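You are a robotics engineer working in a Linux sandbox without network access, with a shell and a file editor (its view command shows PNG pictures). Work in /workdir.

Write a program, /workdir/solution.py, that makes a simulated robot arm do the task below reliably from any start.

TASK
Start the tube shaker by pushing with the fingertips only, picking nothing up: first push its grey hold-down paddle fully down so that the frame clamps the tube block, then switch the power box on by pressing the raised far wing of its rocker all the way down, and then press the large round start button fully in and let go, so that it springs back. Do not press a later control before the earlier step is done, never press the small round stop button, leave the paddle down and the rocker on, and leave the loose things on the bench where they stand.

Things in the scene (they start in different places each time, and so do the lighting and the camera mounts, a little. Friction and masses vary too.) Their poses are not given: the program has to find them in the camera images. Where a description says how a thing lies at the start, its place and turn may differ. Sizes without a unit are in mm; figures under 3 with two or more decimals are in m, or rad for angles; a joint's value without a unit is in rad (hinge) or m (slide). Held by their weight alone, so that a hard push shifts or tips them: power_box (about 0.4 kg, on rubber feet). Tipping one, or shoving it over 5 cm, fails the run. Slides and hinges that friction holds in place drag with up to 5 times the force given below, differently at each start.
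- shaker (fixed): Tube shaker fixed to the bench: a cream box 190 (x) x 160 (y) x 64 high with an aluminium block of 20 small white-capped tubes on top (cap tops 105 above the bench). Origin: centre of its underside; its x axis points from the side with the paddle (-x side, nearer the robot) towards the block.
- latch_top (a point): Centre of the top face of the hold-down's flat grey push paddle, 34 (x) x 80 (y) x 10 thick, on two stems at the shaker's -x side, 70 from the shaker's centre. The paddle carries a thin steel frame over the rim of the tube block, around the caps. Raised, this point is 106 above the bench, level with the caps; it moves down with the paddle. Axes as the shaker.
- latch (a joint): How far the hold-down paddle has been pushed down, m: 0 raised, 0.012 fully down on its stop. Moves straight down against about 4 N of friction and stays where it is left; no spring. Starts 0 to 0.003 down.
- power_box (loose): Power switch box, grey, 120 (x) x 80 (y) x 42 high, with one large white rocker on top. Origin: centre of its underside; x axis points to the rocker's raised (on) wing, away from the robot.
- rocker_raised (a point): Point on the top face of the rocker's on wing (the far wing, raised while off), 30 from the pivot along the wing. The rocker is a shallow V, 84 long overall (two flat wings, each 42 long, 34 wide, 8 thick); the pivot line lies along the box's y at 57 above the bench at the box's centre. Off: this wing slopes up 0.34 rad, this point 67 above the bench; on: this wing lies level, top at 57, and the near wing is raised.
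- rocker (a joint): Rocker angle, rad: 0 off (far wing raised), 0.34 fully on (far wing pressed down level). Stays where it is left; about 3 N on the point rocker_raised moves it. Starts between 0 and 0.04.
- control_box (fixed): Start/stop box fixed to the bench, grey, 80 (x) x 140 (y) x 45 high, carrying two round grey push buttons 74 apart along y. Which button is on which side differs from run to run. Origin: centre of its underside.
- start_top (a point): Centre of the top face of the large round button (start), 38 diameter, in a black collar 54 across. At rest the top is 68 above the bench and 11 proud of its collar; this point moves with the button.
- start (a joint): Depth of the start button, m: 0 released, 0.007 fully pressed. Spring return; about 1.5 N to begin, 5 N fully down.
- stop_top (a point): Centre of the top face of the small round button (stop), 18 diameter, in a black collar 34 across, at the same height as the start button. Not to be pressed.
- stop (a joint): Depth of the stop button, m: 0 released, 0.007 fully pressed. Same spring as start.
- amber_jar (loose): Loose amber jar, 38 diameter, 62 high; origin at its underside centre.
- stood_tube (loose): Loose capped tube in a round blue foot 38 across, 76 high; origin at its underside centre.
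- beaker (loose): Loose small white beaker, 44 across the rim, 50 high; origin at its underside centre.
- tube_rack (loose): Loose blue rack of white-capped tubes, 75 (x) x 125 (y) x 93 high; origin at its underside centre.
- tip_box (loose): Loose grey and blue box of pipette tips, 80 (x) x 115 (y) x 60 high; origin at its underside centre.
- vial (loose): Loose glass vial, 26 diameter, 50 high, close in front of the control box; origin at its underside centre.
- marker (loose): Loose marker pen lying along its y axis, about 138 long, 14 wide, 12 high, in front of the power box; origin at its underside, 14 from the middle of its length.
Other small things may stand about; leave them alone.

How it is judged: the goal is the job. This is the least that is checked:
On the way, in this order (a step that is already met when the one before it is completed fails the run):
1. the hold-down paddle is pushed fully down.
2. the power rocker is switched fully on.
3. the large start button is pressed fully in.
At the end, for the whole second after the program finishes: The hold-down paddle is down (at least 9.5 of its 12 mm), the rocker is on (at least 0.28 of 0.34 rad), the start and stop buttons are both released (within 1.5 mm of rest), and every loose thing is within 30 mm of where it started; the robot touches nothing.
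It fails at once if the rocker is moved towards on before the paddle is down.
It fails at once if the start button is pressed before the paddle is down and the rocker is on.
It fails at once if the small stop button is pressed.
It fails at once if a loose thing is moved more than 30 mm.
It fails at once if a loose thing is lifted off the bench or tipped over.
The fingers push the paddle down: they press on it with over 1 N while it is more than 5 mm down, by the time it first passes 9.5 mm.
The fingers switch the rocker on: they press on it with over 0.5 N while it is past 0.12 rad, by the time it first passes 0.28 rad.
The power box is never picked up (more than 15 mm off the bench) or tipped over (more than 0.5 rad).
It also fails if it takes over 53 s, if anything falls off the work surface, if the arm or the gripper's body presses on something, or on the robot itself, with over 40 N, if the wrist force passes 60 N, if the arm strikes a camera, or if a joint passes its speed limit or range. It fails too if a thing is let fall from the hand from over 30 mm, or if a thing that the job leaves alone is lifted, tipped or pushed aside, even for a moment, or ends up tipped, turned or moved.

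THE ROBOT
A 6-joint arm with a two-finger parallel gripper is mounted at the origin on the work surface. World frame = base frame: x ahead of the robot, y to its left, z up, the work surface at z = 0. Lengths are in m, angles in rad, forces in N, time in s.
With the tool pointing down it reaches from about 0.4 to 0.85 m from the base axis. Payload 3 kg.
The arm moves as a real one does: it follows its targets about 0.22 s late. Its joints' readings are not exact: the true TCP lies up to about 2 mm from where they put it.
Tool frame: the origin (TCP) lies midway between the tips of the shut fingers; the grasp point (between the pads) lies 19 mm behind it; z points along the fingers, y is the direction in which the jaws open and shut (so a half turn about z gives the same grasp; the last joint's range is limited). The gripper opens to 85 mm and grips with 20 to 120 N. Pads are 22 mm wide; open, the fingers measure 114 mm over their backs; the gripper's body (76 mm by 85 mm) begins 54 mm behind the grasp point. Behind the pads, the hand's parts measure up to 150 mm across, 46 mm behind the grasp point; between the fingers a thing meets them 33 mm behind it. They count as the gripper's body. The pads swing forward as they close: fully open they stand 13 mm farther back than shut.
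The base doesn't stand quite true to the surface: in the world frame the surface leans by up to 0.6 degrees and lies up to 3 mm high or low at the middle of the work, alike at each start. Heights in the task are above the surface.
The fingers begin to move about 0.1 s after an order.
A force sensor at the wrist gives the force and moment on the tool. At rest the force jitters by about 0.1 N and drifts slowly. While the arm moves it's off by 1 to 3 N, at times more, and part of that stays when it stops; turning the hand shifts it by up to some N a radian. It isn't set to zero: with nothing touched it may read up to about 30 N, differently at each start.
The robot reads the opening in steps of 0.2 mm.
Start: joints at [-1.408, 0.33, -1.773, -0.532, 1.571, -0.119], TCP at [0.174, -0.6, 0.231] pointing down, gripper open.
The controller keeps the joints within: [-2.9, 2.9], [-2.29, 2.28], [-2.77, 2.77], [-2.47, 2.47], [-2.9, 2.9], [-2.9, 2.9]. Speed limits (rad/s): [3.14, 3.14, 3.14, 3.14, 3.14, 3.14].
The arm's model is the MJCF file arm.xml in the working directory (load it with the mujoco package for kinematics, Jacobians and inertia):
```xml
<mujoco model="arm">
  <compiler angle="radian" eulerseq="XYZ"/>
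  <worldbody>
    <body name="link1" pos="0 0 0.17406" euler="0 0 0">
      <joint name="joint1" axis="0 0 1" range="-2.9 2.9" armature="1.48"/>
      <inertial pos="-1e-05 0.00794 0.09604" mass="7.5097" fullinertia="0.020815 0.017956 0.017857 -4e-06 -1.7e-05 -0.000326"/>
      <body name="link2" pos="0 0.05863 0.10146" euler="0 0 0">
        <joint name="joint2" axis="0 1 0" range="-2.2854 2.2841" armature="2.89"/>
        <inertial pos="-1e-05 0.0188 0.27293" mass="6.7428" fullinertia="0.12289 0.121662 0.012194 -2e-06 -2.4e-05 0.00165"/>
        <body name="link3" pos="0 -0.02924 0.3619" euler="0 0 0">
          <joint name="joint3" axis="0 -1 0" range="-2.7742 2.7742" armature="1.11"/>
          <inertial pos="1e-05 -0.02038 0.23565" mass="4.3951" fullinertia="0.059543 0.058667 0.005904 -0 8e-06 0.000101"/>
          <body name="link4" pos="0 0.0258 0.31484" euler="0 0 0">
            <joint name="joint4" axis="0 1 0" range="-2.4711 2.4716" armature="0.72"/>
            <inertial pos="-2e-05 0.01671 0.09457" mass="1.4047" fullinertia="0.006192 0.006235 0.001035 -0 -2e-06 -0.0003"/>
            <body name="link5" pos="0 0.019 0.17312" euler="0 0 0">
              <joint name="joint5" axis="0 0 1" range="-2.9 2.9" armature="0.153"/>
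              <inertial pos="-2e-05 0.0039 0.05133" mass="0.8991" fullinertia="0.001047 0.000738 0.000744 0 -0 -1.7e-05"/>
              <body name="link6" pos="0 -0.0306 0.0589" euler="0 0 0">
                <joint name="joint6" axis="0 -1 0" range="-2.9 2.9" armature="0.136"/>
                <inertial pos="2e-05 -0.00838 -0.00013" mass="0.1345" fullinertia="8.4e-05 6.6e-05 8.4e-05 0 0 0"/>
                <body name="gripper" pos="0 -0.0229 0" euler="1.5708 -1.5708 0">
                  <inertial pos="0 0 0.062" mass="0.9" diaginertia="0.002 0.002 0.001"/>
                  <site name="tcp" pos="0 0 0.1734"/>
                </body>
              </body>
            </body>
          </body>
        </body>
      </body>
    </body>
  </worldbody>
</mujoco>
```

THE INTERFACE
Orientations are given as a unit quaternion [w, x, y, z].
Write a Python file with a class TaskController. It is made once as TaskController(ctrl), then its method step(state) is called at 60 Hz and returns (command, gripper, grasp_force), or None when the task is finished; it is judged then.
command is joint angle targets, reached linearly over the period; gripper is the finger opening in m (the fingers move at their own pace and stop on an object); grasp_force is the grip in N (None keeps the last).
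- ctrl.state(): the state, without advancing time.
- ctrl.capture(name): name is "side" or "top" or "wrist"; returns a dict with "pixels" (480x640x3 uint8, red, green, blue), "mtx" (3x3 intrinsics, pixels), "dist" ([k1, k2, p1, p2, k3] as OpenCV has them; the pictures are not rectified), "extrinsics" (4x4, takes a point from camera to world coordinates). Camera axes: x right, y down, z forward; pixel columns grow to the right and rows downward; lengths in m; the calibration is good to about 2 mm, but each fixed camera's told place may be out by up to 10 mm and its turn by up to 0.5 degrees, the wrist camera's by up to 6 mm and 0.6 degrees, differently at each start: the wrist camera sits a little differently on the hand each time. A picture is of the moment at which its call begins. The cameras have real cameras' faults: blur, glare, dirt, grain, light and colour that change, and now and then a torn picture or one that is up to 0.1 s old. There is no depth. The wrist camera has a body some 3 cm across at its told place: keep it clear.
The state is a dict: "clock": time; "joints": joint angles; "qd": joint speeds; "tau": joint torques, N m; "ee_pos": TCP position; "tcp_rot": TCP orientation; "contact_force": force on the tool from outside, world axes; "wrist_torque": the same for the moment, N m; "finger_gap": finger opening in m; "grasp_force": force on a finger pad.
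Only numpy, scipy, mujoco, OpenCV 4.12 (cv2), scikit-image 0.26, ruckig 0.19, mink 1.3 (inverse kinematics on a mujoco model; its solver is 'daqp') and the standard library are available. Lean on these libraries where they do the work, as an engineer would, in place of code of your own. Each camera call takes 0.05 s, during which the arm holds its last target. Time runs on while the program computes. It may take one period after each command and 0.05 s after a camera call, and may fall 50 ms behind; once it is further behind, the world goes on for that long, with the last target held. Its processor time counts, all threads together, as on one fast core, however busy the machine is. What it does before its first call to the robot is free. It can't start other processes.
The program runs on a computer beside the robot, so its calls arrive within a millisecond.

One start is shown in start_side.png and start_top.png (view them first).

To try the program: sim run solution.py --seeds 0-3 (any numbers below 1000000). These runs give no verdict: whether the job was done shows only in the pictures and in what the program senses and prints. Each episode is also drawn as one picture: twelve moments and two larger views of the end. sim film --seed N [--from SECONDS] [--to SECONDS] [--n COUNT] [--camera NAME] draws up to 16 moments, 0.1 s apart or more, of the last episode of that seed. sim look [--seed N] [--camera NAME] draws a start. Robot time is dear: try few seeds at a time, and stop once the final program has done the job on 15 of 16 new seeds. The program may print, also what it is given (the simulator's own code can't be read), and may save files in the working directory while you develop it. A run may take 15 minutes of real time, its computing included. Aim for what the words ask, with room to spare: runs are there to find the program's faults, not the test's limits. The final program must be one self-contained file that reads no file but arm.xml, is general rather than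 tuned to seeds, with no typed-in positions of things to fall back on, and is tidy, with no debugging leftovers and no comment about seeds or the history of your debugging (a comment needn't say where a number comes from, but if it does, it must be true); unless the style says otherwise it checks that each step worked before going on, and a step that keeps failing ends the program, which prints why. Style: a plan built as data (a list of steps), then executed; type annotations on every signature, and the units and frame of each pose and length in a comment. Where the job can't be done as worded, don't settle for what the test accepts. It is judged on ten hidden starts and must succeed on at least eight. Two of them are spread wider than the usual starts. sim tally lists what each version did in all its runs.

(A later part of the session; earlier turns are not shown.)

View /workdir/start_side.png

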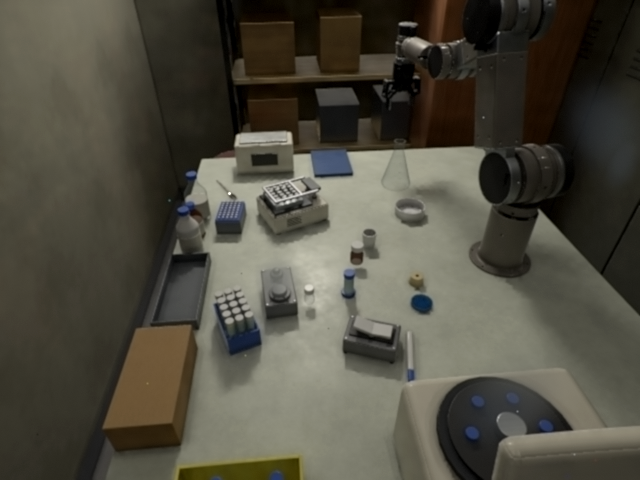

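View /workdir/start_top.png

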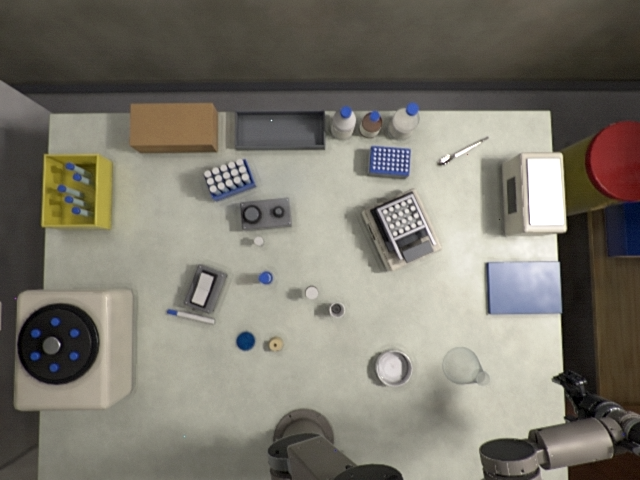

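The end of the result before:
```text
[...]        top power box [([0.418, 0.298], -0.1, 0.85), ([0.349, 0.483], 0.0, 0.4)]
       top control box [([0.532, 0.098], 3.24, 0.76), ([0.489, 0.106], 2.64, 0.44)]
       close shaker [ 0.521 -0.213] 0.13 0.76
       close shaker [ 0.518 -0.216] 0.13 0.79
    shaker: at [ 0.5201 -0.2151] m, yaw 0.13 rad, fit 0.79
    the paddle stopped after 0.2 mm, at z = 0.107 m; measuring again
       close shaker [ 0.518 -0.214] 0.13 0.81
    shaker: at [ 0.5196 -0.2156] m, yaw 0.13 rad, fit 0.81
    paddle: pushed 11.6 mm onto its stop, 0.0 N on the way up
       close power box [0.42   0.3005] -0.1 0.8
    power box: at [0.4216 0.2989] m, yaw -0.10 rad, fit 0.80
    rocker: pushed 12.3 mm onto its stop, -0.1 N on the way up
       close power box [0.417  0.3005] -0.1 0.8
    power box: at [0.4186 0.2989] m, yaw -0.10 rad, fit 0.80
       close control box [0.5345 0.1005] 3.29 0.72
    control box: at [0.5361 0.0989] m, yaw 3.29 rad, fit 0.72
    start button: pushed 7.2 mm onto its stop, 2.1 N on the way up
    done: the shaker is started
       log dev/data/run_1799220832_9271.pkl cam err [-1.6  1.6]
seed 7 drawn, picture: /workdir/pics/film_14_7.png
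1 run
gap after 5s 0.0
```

```bash
cd /workdir; sim run solution.py --seeds 5000-5007 | tee dev/f1.txt
```

```text
seed 5000: ran (40.78 s, 2.83 s of it while the program computed)
  peaks (forces smoothed over 0.04 s; joint_speed as a share of its limit): {'wrist_N': 37.24, 'joint_speed': 0.57}
  printed:
    shaker: at [0.5913 0.0887] m, yaw 0.08 rad, fit 0.76
    paddle: pushed 10.2 mm onto its stop, -0.0 N on the way up
    power box: at [ 0.5406 -0.3806] m, yaw -0.35 rad, fit 0.73
    rocker: pushed 10.9 mm onto its stop, -0.3 N on the way up
    control box: at [0.3766 0.3019] m, yaw 3.22 rad, fit 0.71
    start button: pushed 7.3 mm onto its stop, 2.5 N on the way up
    done: the shaker is started
seed 5001: ran (40.26 s, 2.91 s of it while the program computed)
  peaks (forces smoothed over 0.04 s; joint_speed as a share of its limit): {'wrist_N': 37.43, 'joint_speed': 0.57}
  printed:
    shaker: at [0.4992 0.2121] m, yaw -0.25 rad, fit 0.78
    paddle: pushed 10.0 mm onto its stop, -0.1 N on the way up
    power box: at [ 0.4995 -0.3317] m, yaw 0.13 rad, fit 0.70
    rocker: pushed 11.0 mm onto its stop, -0.0 N on the way up
    control box: at [ 0.4995 -0.0477] m, yaw -0.32 rad, fit 0.74
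    start button: pushed 7.3 mm onto its stop, 2.5 N on the way up
    done: the shaker is started
seed 5002: ran (39.25 s, 3.05 s of it while the program computed)
  peaks (forces smoothed over 0.04 s; joint_speed as a share of its limit): {'wrist_N': 41.13, 'joint_speed': 0.57}
  printed:
    shaker: at [ 0.6833 -0.1946] m, yaw 0.05 rad, fit 0.81
    paddle: pushed 10.7 mm onto its stop, -0.0 N on the way up
    power box: at [0.6055 0.1268] m, yaw -0.05 rad, fit 0.75
    rocker: pushed 11.3 mm onto its stop, -0.0 N on the way up
    control box: at [0.491  0.3558] m, yaw 0.40 rad, fit 0.67
    start button: pushed 7.2 mm onto its stop, 2.1 N on the way up
    done: the shaker is started
seed 5003: ran (39.84 s, 2.91 s of it while the program computed)
  peaks (forces smoothed over 0.04 s; joint_speed as a share of its limit): {'wrist_N': 38.49, 'joint_speed': 0.57}
  printed:
    shaker: at [0.6251 0.0864] m, yaw 0.15 rad, fit 0.84
    paddle: pushed 9.4 mm onto its stop, -0.1 N on the way up
    power box: at [0.3888 0.2544] m, yaw 0.35 rad, fit 0.70
    rocker: pushed 11.4 mm onto its stop, 0.0 N on the way up
    control box: at [ 0.6013 -0.1536] m, yaw 0.28 rad, fit 0.63
    start button: pushed 7.2 mm onto its stop, 2.3 N on the way up
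    done: the shaker is started
seed 5004: ran (39.68 s, 2.92 s of it while the program computed)
  peaks (forces smoothed over 0.04 s; joint_speed as a share of its limit): {'wrist_N': 37.79, 'joint_speed': 0.57}
  printed:
    shaker: at [0.6611 0.1221] m, yaw 0.30 rad, fit 0.78
    paddle: pushed 11.4 mm onto its stop, -0.1 N on the way up
    power box: at [0.3516 0.2426] m, yaw 0.08 rad, fit 0.71
    rocker: pushed 10.4 mm onto its stop, -0.1 N on the way up
    control box: at [ 0.6011 -0.1619] m, yaw -0.02 rad, fit 0.67
    start button: pushed 7.2 mm onto its stop, 2.2 N on the way up
    done: the shaker is started
seed 5005: ran (40.29 s, 2.96 s of it while the program computed)
  peaks (forces smoothed over 0.04 s; joint_speed as a share of its limit): {'wrist_N': 37.77, 'joint_speed': 0.57}
  printed:
    shaker: at [0.5763 0.2718] m, yaw -0.17 rad, fit 0.75
    paddle: pushed 11.9 mm onto its stop, -0.2 N on the way up
    power box: at [ 0.5878 -0.0329] m, yaw -0.07 rad, fit 0.77
    rocker: pushed 10.8 mm onto its stop, 0.1 N on the way up
    control box: at [ 0.3938 -0.2329] m, yaw -0.10 rad, fit 0.67
    start button: pushed 7.2 mm onto its stop, 2.5 N on the way up
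    done: the shaker is started
seed 5006: ran (41.72 s, 3.08 s of it while the program computed)
  peaks (forces smoothed over 0.04 s; joint_speed as a share of its limit): {'wrist_N': 37.56, 'joint_speed': 0.57}
  printed:
    shaker: at [0.5696 0.3656] m, yaw -0.32 rad, fit 0.74
    paddle: pushed 11.5 mm onto its stop, -0.3 N on the way up
    power box: at [ 0.5349 -0.2971] m, yaw -0.15 rad, fit 0.80
    rocker: pushed 10.4 mm onto its stop, -0.1 N on the way up
    control box: at [ 0.6029 -0.0141] m, yaw 2.59 rad, fit 0.69
    start button: pushed 7.3 mm onto its stop, 2.6 N on the way up
    done: the shaker is started
seed 5007: ran (39.68 s, 3.07 s of it while the program computed)
  peaks (forces smoothed over 0.04 s; joint_speed as a share of its limit): {'wrist_N': 39.7, 'joint_speed': 0.57}
  printed:
    shaker: at [ 0.5277 -0.335 ] m, yaw 0.18 rad, fit 0.76
    paddle: pushed 10.4 mm onto its stop, -0.3 N on the way up
    power box: at [ 0.5575 -0.087 ] m, yaw 0.20 rad, fit 0.67
    rocker: pushed 11.9 mm onto its stop, 0.1 N on the way up
    control box: at [0.413  0.1445] m, yaw 3.39 rad, fit 0.56
    start button: pushed 7.3 mm onto its stop, 2.3 N on the way up
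    done: the shaker is started
seed 5000 drawn, picture: /workdir/pics/film_22_5000.png
seed 5001 drawn, picture: /workdir/pics/film_22_5001.png
seed 5002 drawn, picture: /workdir/pics/film_22_5002.png
seed 5003 drawn, picture: /workdir/pics/film_22_5003.png
seed 5004 drawn, picture: /workdir/pics/film_22_5004.png
seed 5005 drawn, picture: /workdir/pics/film_22_5005.png
seed 5006 drawn, picture: /workdir/pics/film_22_5006.png
seed 5007 drawn, picture: /workdir/pics/film_22_5007.png
8 run
```

```bash
cd /workdir; sim run solution.py --seeds 5008-5015 | tee dev/f2.txt
for s in $(seq 5000 5015); do f=$(sim look --seed $s --camera top | awk '{print $2}'); mv $f dev/s_$s.png; done
python - <<'E'
import cv2,glob,numpy as np
T=[]
for s in range(5000,5016):
    f=cv2.imread(glob.glob(f'pics/film_*_{s}.png')[0]); a=cv2.resize(cv2.imread(f'dev/s_{s}.png'),(600,450),interpolation=cv2.INTER_AREA); b=f[675:1125,600:1200]
    t=np.hstack([a[90:390,60:520],b[90:390,60:520]]); cv2.putText(t,str(s),(5,20),0,.7,(0,0,255),2); T.append(t)
for k in range(2): cv2.imwrite(f'dev/v{k}.png',np.vstack([np.hstack(T[8*k+2*i:8*k+2*i+2]) for i in range(4)]))
U=[]
for s in range(5000,5016):
    f=cv2.imread(glob.glob(f'pics/film_*_{s}.png')[0]); t=cv2.resize(np.hstack([f[50:225,60:270],f[500:675,960:1170]]),None,fx=1.15,fy=1.15,interpolation=cv2.INTER_CUBIC); U.append(t)
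cv2.imwrite('dev/v2.png',np.vstack([np.hstack(U[4*i:4*i+4]) for i in range(4)]))
E
```

View /workdir/dev/v0.png

View /workdir/dev/v1.png

View /workdir/dev/v2.png

```text
seed 5008: ran (41.29 s, 2.96 s of it while the program computed)
  peaks (forces smoothed over 0.04 s; joint_speed as a share of its limit): {'wrist_N': 37.85, 'joint_speed': 0.57}
  printed:
    shaker: at [0.5744 0.0656] m, yaw 0.18 rad, fit 0.77
    paddle: pushed 11.9 mm onto its stop, -0.2 N on the way up
    power box: at [ 0.4264 -0.3436] m, yaw -0.52 rad, fit 0.72
    rocker: pushed 10.7 mm onto its stop, -0.3 N on the way up
    control box: at [0.3949 0.4044] m, yaw -0.10 rad, fit 0.75
    start button: pushed 7.3 mm onto its stop, 2.5 N on the way up
    done: the shaker is started
seed 5009: ran (40.12 s, 2.78 s of it while the program computed)
  peaks (forces smoothed over 0.04 s; joint_speed as a share of its limit): {'wrist_N': 36.06, 'joint_speed': 0.57}
  printed:
    shaker: at [0.4197 0.2845] m, yaw 0.28 rad, fit 0.81
    paddle: pushed 9.3 mm onto its stop, 0.0 N on the way up
    power box: at [ 0.5934 -0.2388] m, yaw 0.33 rad, fit 0.72
    rocker: pushed 10.7 mm onto its stop, -0.1 N on the way up
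    control box: at [0.6309 0.0572] m, yaw 3.42 rad, fit 0.72
    start button: pushed 7.3 mm onto its stop, 2.4 N on the way up
    done: the shaker is started
seed 5010: ran (40.95 s, 3.03 s of it while the program computed)
  peaks (forces smoothed over 0.04 s; joint_speed as a share of its limit): {'wrist_N': 36.74, 'joint_speed': 0.57}
  printed:
    shaker: at [0.5586 0.2594] m, yaw -0.27 rad, fit 0.70
    paddle: pushed 9.9 mm onto its stop, -0.0 N on the way up
    power box: at [ 0.5664 -0.1426] m, yaw -0.05 rad, fit 0.77
    rocker: pushed 11.1 mm onto its stop, 0.1 N on the way up
    control box: at [ 0.5554 -0.3341] m, yaw 0.13 rad, fit 0.61
    start button: pushed 7.2 mm onto its stop, 2.8 N on the way up
    done: the shaker is started
seed 5011: ran (41.18 s, 2.97 s of it while the program computed)
  peaks (forces smoothed over 0.04 s; joint_speed as a share of its limit): {'wrist_N': 37.43, 'joint_speed': 0.57}
  printed:
    shaker: at [0.5975 0.0847] m, yaw -0.25 rad, fit 0.72
    paddle: pushed 10.6 mm onto its stop, -0.1 N on the way up
    power box: at [0.5105 0.3937] m, yaw 0.60 rad, fit 0.73
    rocker: pushed 12.2 mm onto its stop, -0.2 N on the way up
    control box: at [ 0.437  -0.1868] m, yaw 3.27 rad, fit 0.68
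    start button: pushed 7.3 mm onto its stop, 2.8 N on the way up
    done: the shaker is started
seed 5012: ran (41.34 s, 3.06 s of it while the program computed)
  peaks (forces smoothed over 0.04 s; joint_speed as a share of its limit): {'wrist_N': 35.36, 'joint_speed': 0.57}
  printed:
    shaker: at [ 0.6992 -0.0206] m, yaw 0.05 rad, fit 0.76
    paddle: pushed 11.1 mm onto its stop, -0.1 N on the way up
    power box: at [ 0.4952 -0.4201] m, yaw -0.20 rad, fit 0.78
    rocker: pushed 11.6 mm onto its stop, 0.1 N on the way up
    control box: at [0.5212 0.1884] m, yaw 3.02 rad, fit 0.74
    start button: pushed 7.3 mm onto its stop, 2.4 N on the way up
    done: the shaker is started
seed 5013: ran (38.95 s, 2.68 s of it while the program computed)
  peaks (forces smoothed over 0.04 s; joint_speed as a share of its limit): {'wrist_N': 37.47, 'joint_speed': 0.57}
  printed:
    shaker: at [ 0.5732 -0.2263] m, yaw 0.00 rad, fit 0.71
    paddle: pushed 9.9 mm onto its stop, 0.2 N on the way up
    power box: at [0.4543 0.192 ] m, yaw -0.67 rad, fit 0.67
    rocker: pushed 11.5 mm onto its stop, 0.1 N on the way up
    control box: at [0.6538 0.0905] m, yaw 3.54 rad, fit 0.66
    start button: pushed 7.3 mm onto its stop, 2.3 N on the way up
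    done: the shaker is started
seed 5014: ran (40.42 s, 3.02 s of it while the program computed)
  peaks (forces smoothed over 0.04 s; joint_speed as a share of its limit): {'wrist_N': 37.64, 'joint_speed': 0.57}
  printed:
    shaker: at [0.6177 0.0327] m, yaw -0.02 rad, fit 0.79
    paddle: pushed 11.4 mm onto its stop, -0.1 N on the way up
    power box: at [ 0.5834 -0.2183] m, yaw 0.05 rad, fit 0.75
    rocker: pushed 10.9 mm onto its stop, -0.1 N on the way up
    control box: at [0.5294 0.3122] m, yaw 3.37 rad, fit 0.70
    start button: pushed 7.2 mm onto its stop, 2.5 N on the way up
    done: the shaker is started
seed 5015: ran (41.5 s, 2.83 s of it while the program computed)
  peaks (forces smoothed over 0.04 s; joint_speed as a share of its limit): {'wrist_N': 37.68, 'joint_speed': 0.56}
  printed:
    shaker: at [ 0.3672 -0.3465] m, yaw -0.30 rad, fit 0.74
    paddle: pushed 12.0 mm onto its stop, -0.1 N on the way up
    power box: at [0.5425 0.3472] m, yaw 0.10 rad, fit 0.75
    rocker: pushed 12.1 mm onto its stop, -0.2 N on the way up
    control box: at [ 0.5155 -0.1323] m, yaw 2.82 rad, fit 0.65
    start button: pushed 7.2 mm onto its stop, 2.4 N on the way up
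    done: the shaker is started
seed 5008 drawn, picture: /workdir/pics/film_30_5008.png
seed 5009 drawn, picture: /workdir/pics/film_30_5009.png
seed 5010 drawn, picture: /workdir/pics/film_30_5010.png
seed 5011 drawn, picture: /workdir/pics/film_30_5011.png
seed 5012 drawn, picture: /workdir/pics/film_30_5012.png
seed 5013 drawn, picture: /workdir/pics/film_30_5013.png
seed 5014 drawn, picture: /workdir/pics/film_30_5014.png
seed 5015 drawn, picture: /workdir/pics/film_30_5015.png
8 run
```

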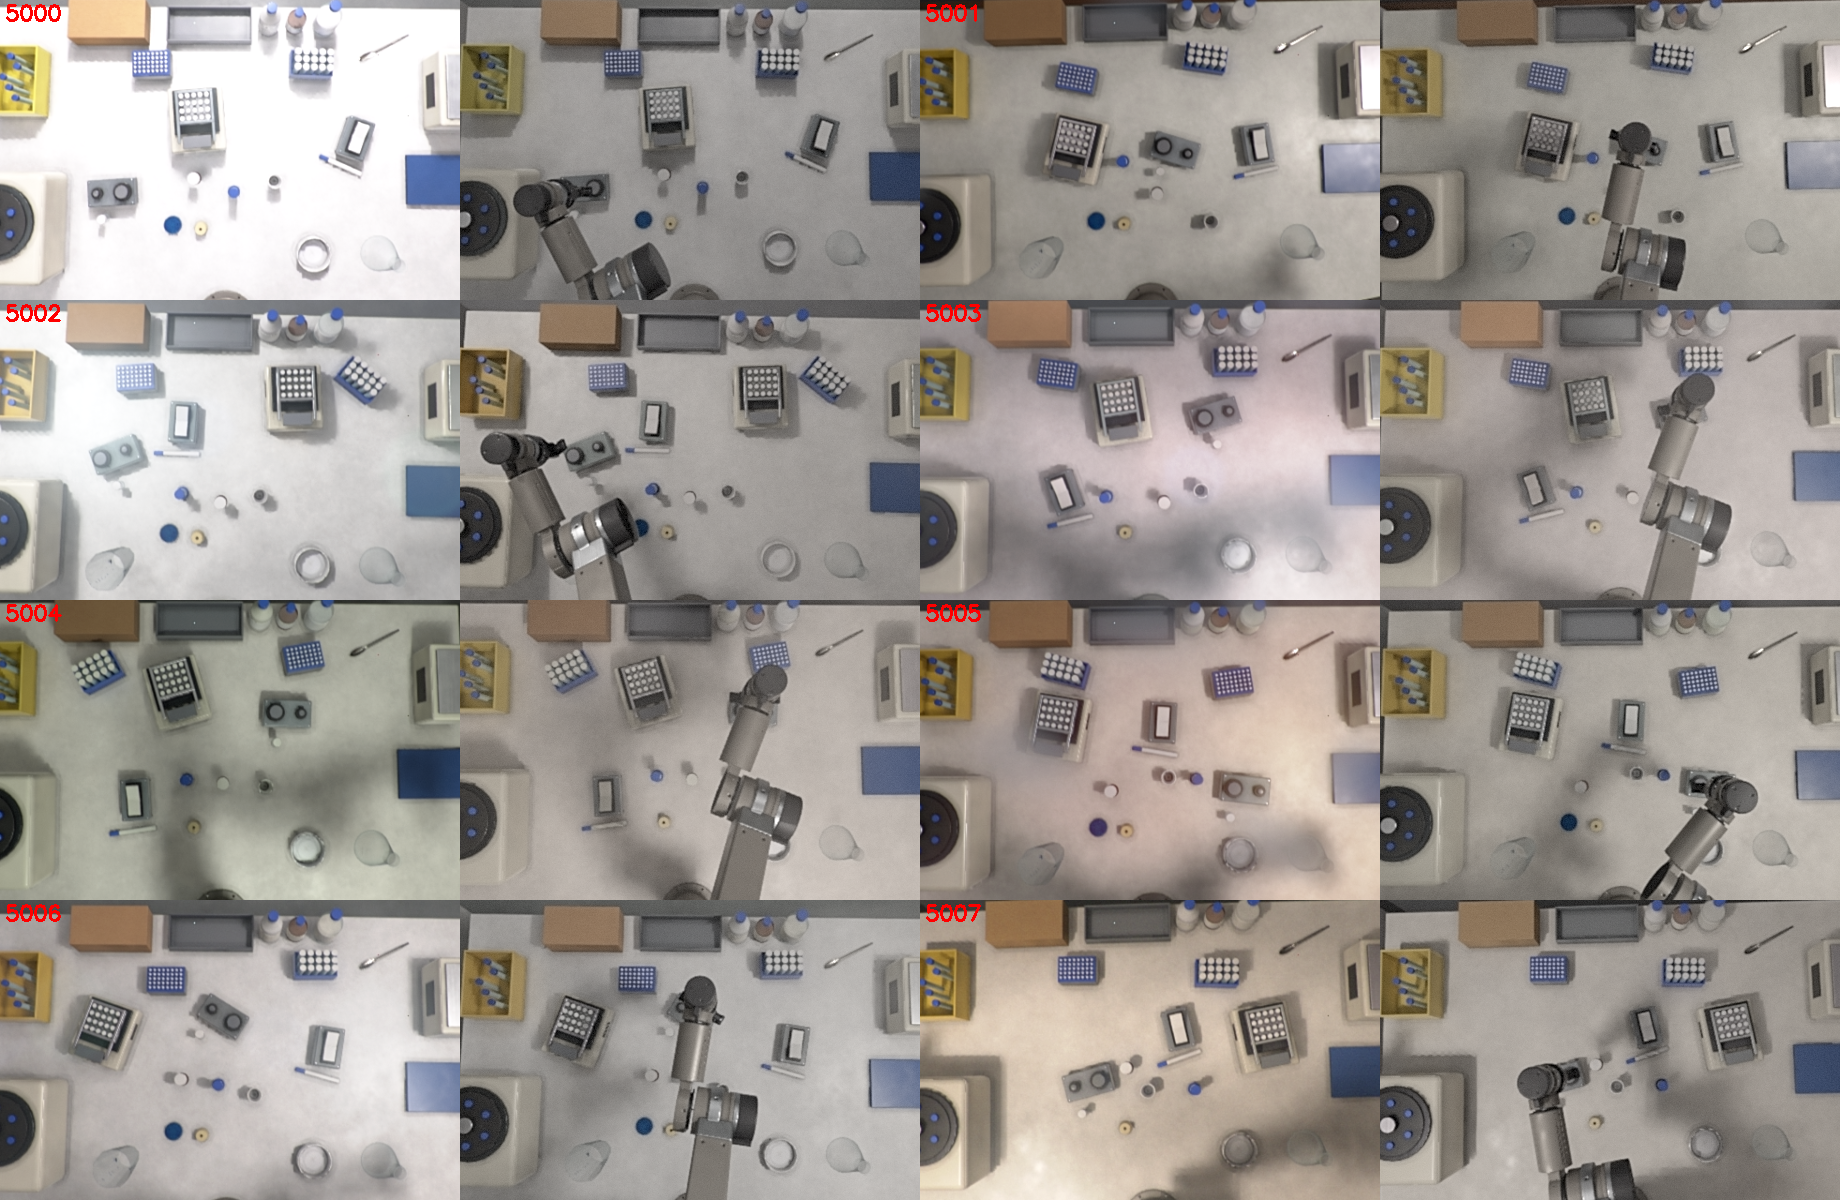

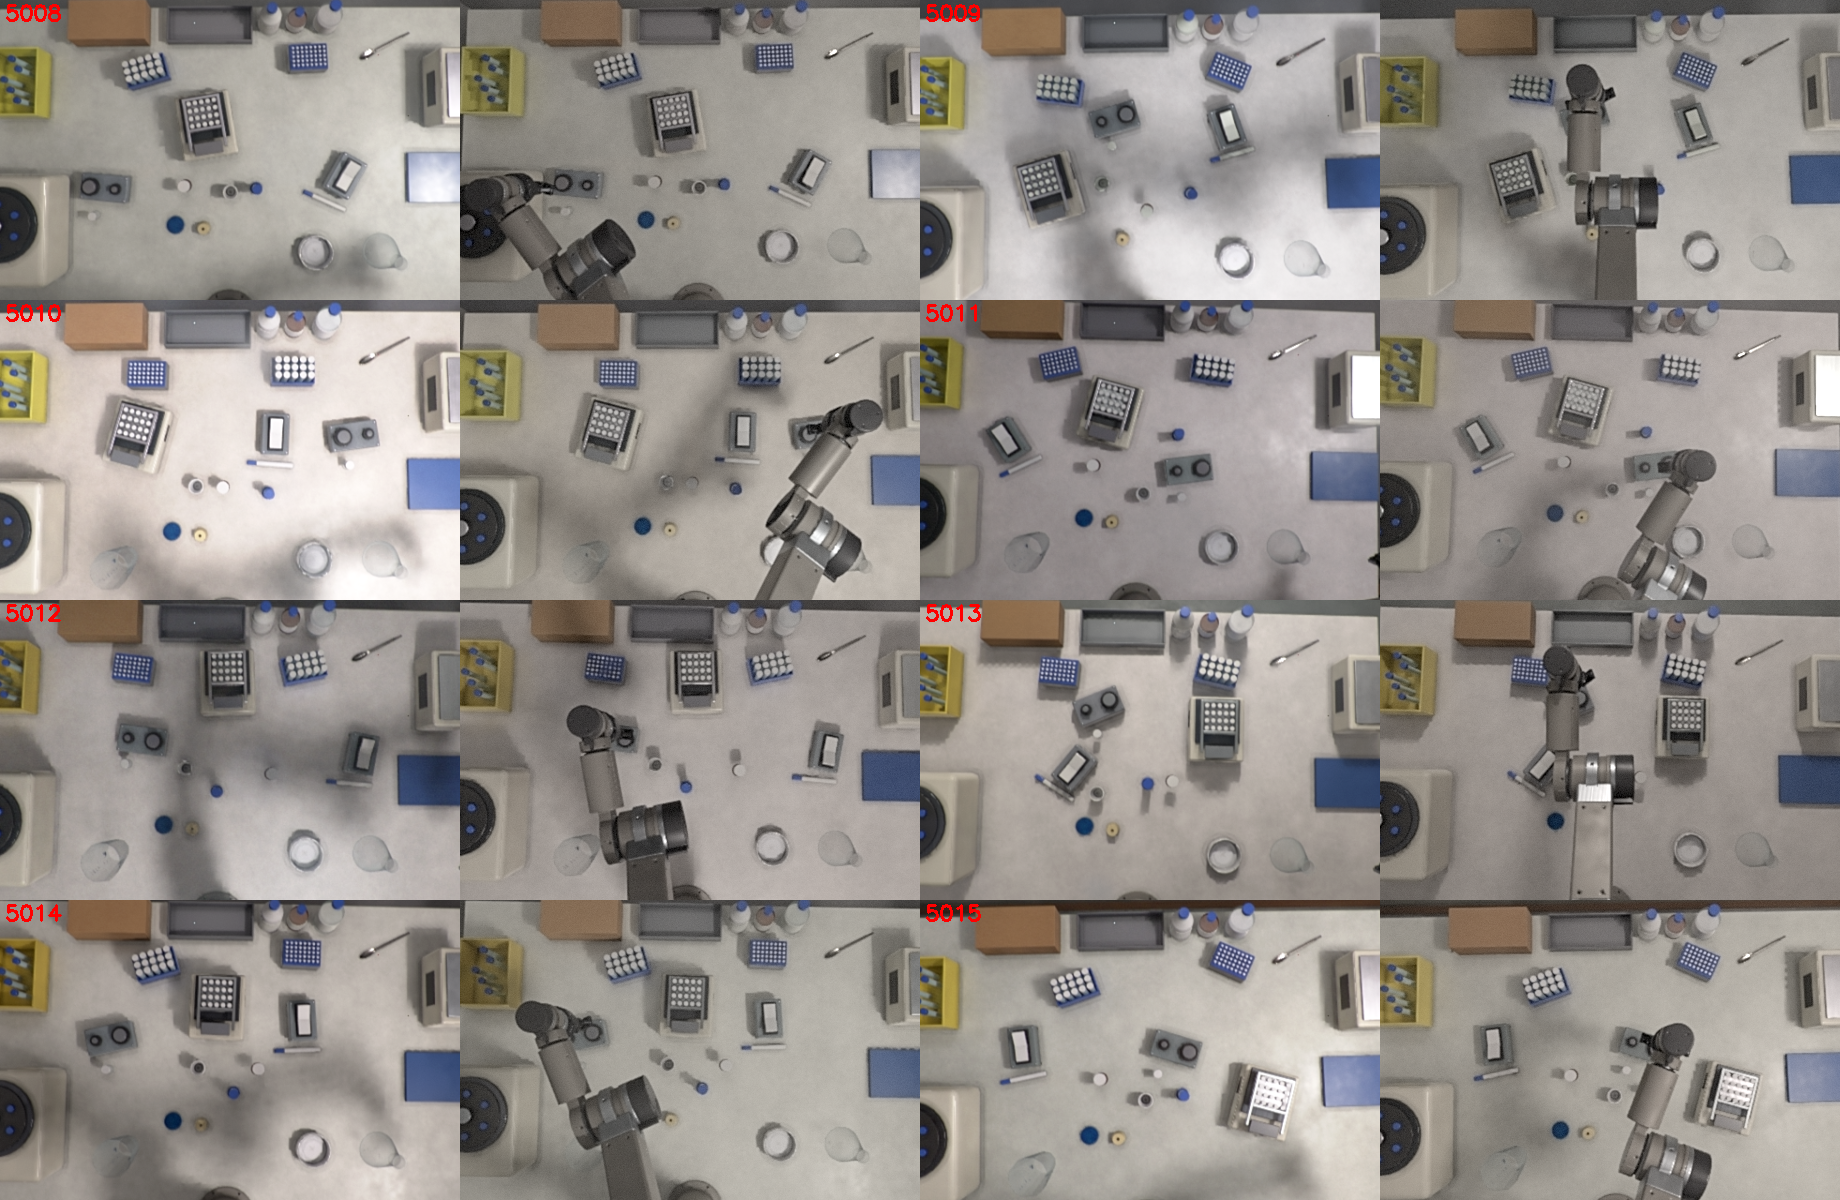

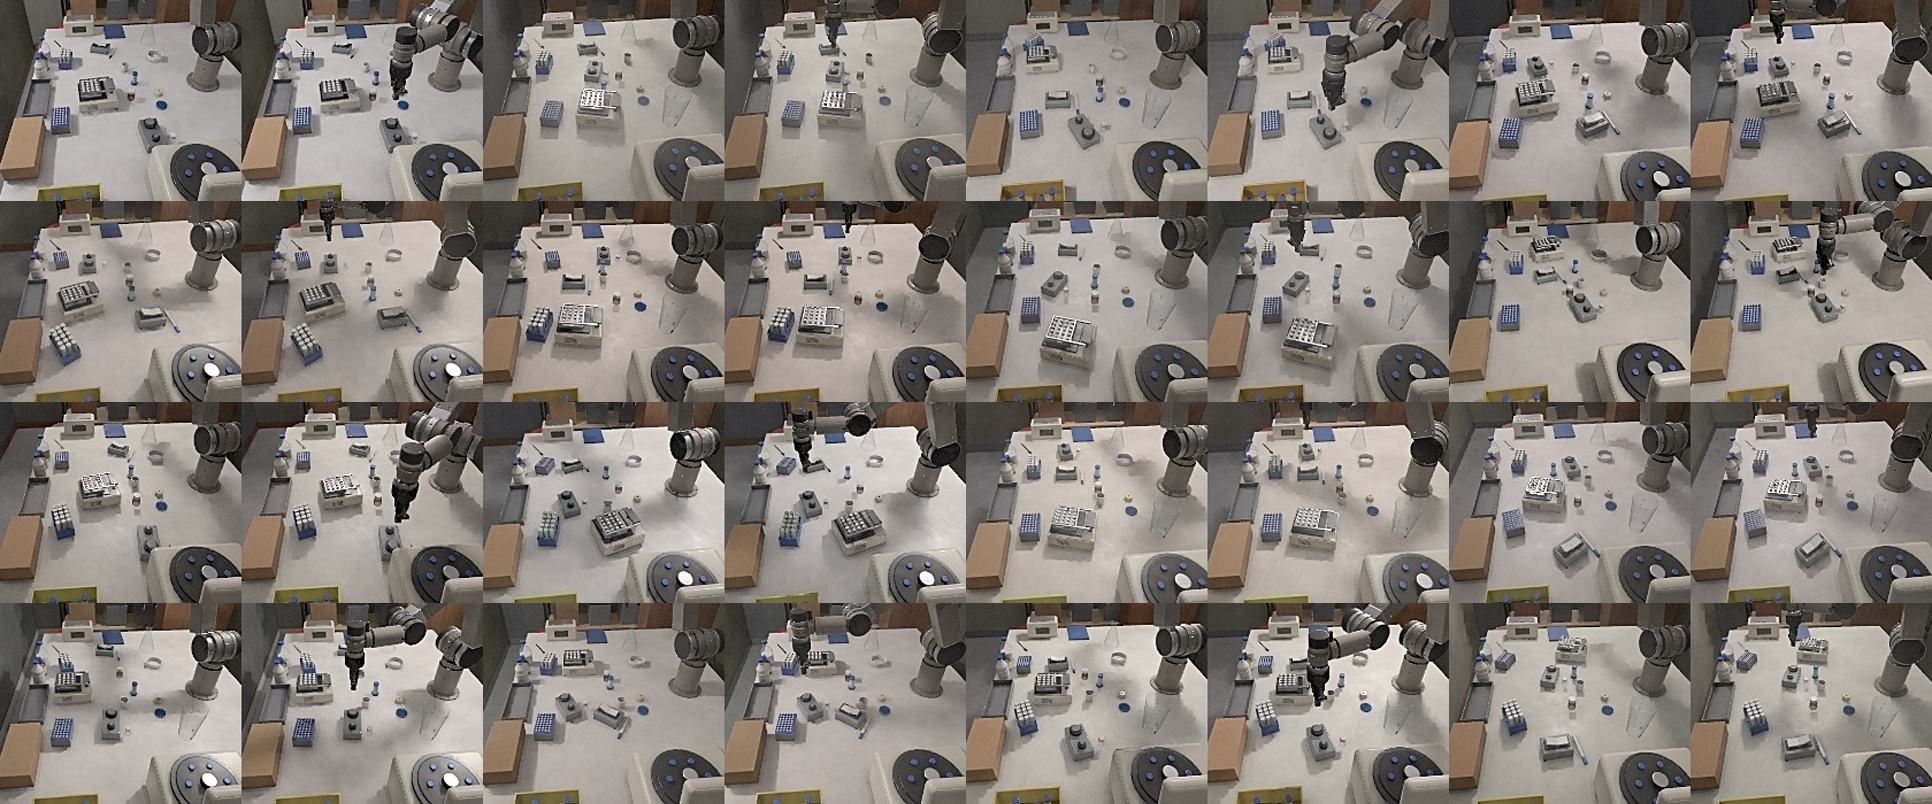

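```bash
cd /workdir; sim tally; grep -niE "seed|debug|pickle|open\(|todo" solution.py; python - <<'E'
import ast
t=ast.parse(open('solution.py').read())
print([f.name for f in ast.walk(t) if isinstance(f,ast.FunctionDef) and (f.returns is None or any(a.annotation is None and a.arg!='self' for a in f.args.args))])
E
wc -l solution.py; tail -48 solution.py
```

```text
version 1, dev/probe0.py: 2 runs, on seeds 0-1; peak wrist force 0 N, highest fall 0 mm, largest shift of a thing to be left alone 0 mm
version 2, dev/probe1.py: 1 runs, on seeds 1; peak wrist force 2 N, highest fall 0 mm, largest shift of a thing to be left alone 0 mm
version 3, dev/logged.py: 2 runs, on seeds 1-2; peak wrist force 53 N, highest fall 0 mm, largest shift of a thing to be left alone 0 mm
version 4, dev/logged.py: 4 runs, on seeds 3-6; peak wrist force 38 N, highest fall 0 mm, largest shift of a thing to be left alone 0 mm
version 5, dev/logged.py: 4 runs, on seeds 106,127,153,210; peak wrist force 41 N, highest fall 0 mm, largest shift of a thing to be left alone 0 mm
version 6, dev/inject.py: 1 runs, on seeds 7; peak wrist force 47 N, highest fall 0 mm, largest shift of a thing to be left alone 0 mm
version 7, solution.py as it stands: 16 runs, on seeds 5000-5015; peak wrist force 41 N, highest fall 0 mm, largest shift of a thing to be left alone 0 mm
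[]
541 solution.py
    """Lift the hand clear of everything."""

    def run(self, job: Job) -> Action:
        yield from job.arm.rise(TRAVEL_HEIGHT)
        yield from job.arm.hold(SETTLE)


PLAN: list[Survey | Measure | Push | Withdraw] = [
    Survey((SHAKER, POWER_BOX, CONTROL_BOX)),
    Measure(SHAKER, hand_yaws=(-1.2, 1.2)),
    Push("paddle", SHAKER, spot=(-0.070, 0.0), top=0.106, bottom=0.094,
         least_stroke=0.008, force=25.0, springs_back=False),
    Measure(POWER_BOX, hand_yaws=(0.0,)),
    # The fingertips meet the sloping wing with their far edge, some 10 mm beyond the TCP.
    Push("rocker", POWER_BOX, spot=(0.023, 0.0), top=0.069, bottom=0.057,
         least_stroke=0.0075, force=22.0, springs_back=False),
    Measure(CONTROL_BOX, hand_yaws=(0.0,)),
    Push("start button", CONTROL_BOX, spot=(0.0, 0.0), top=0.068, bottom=0.061,
         least_stroke=0.0055, force=10.0, springs_back=True),
    Withdraw(),
]

GRIP_FORCE = 30.0  # keeps the shut fingers firm, N


class TaskController:
    """Executes PLAN, one period per call, with the fingers shut throughout."""

    def __init__(self, ctrl: Any) -> None:
        cv2.setNumThreads(1)
        self.job = Job(ctrl)
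        self.targets = self.execute()

    def execute(self) -> Action:
        """Run the steps in order; the first that fails ends the job."""
        try:
            for step in PLAN:
                yield from step.run(self.job)
            print("done: the shaker is started")
        except StepFailed as failure:
            print(f"stopped: {failure}")
            yield from Withdraw().run(self.job)

    def step(self, state: dict[str, Any]) -> tuple[Array, float, float] | None:
        """The next joint targets (rad), finger opening (m) and grip (N), or None at the end."""
        self.job.arm.state = state
        joints = next(self.targets, None)
        return None if joints is None else (joints, 0.0, GRIP_FORCE)
```

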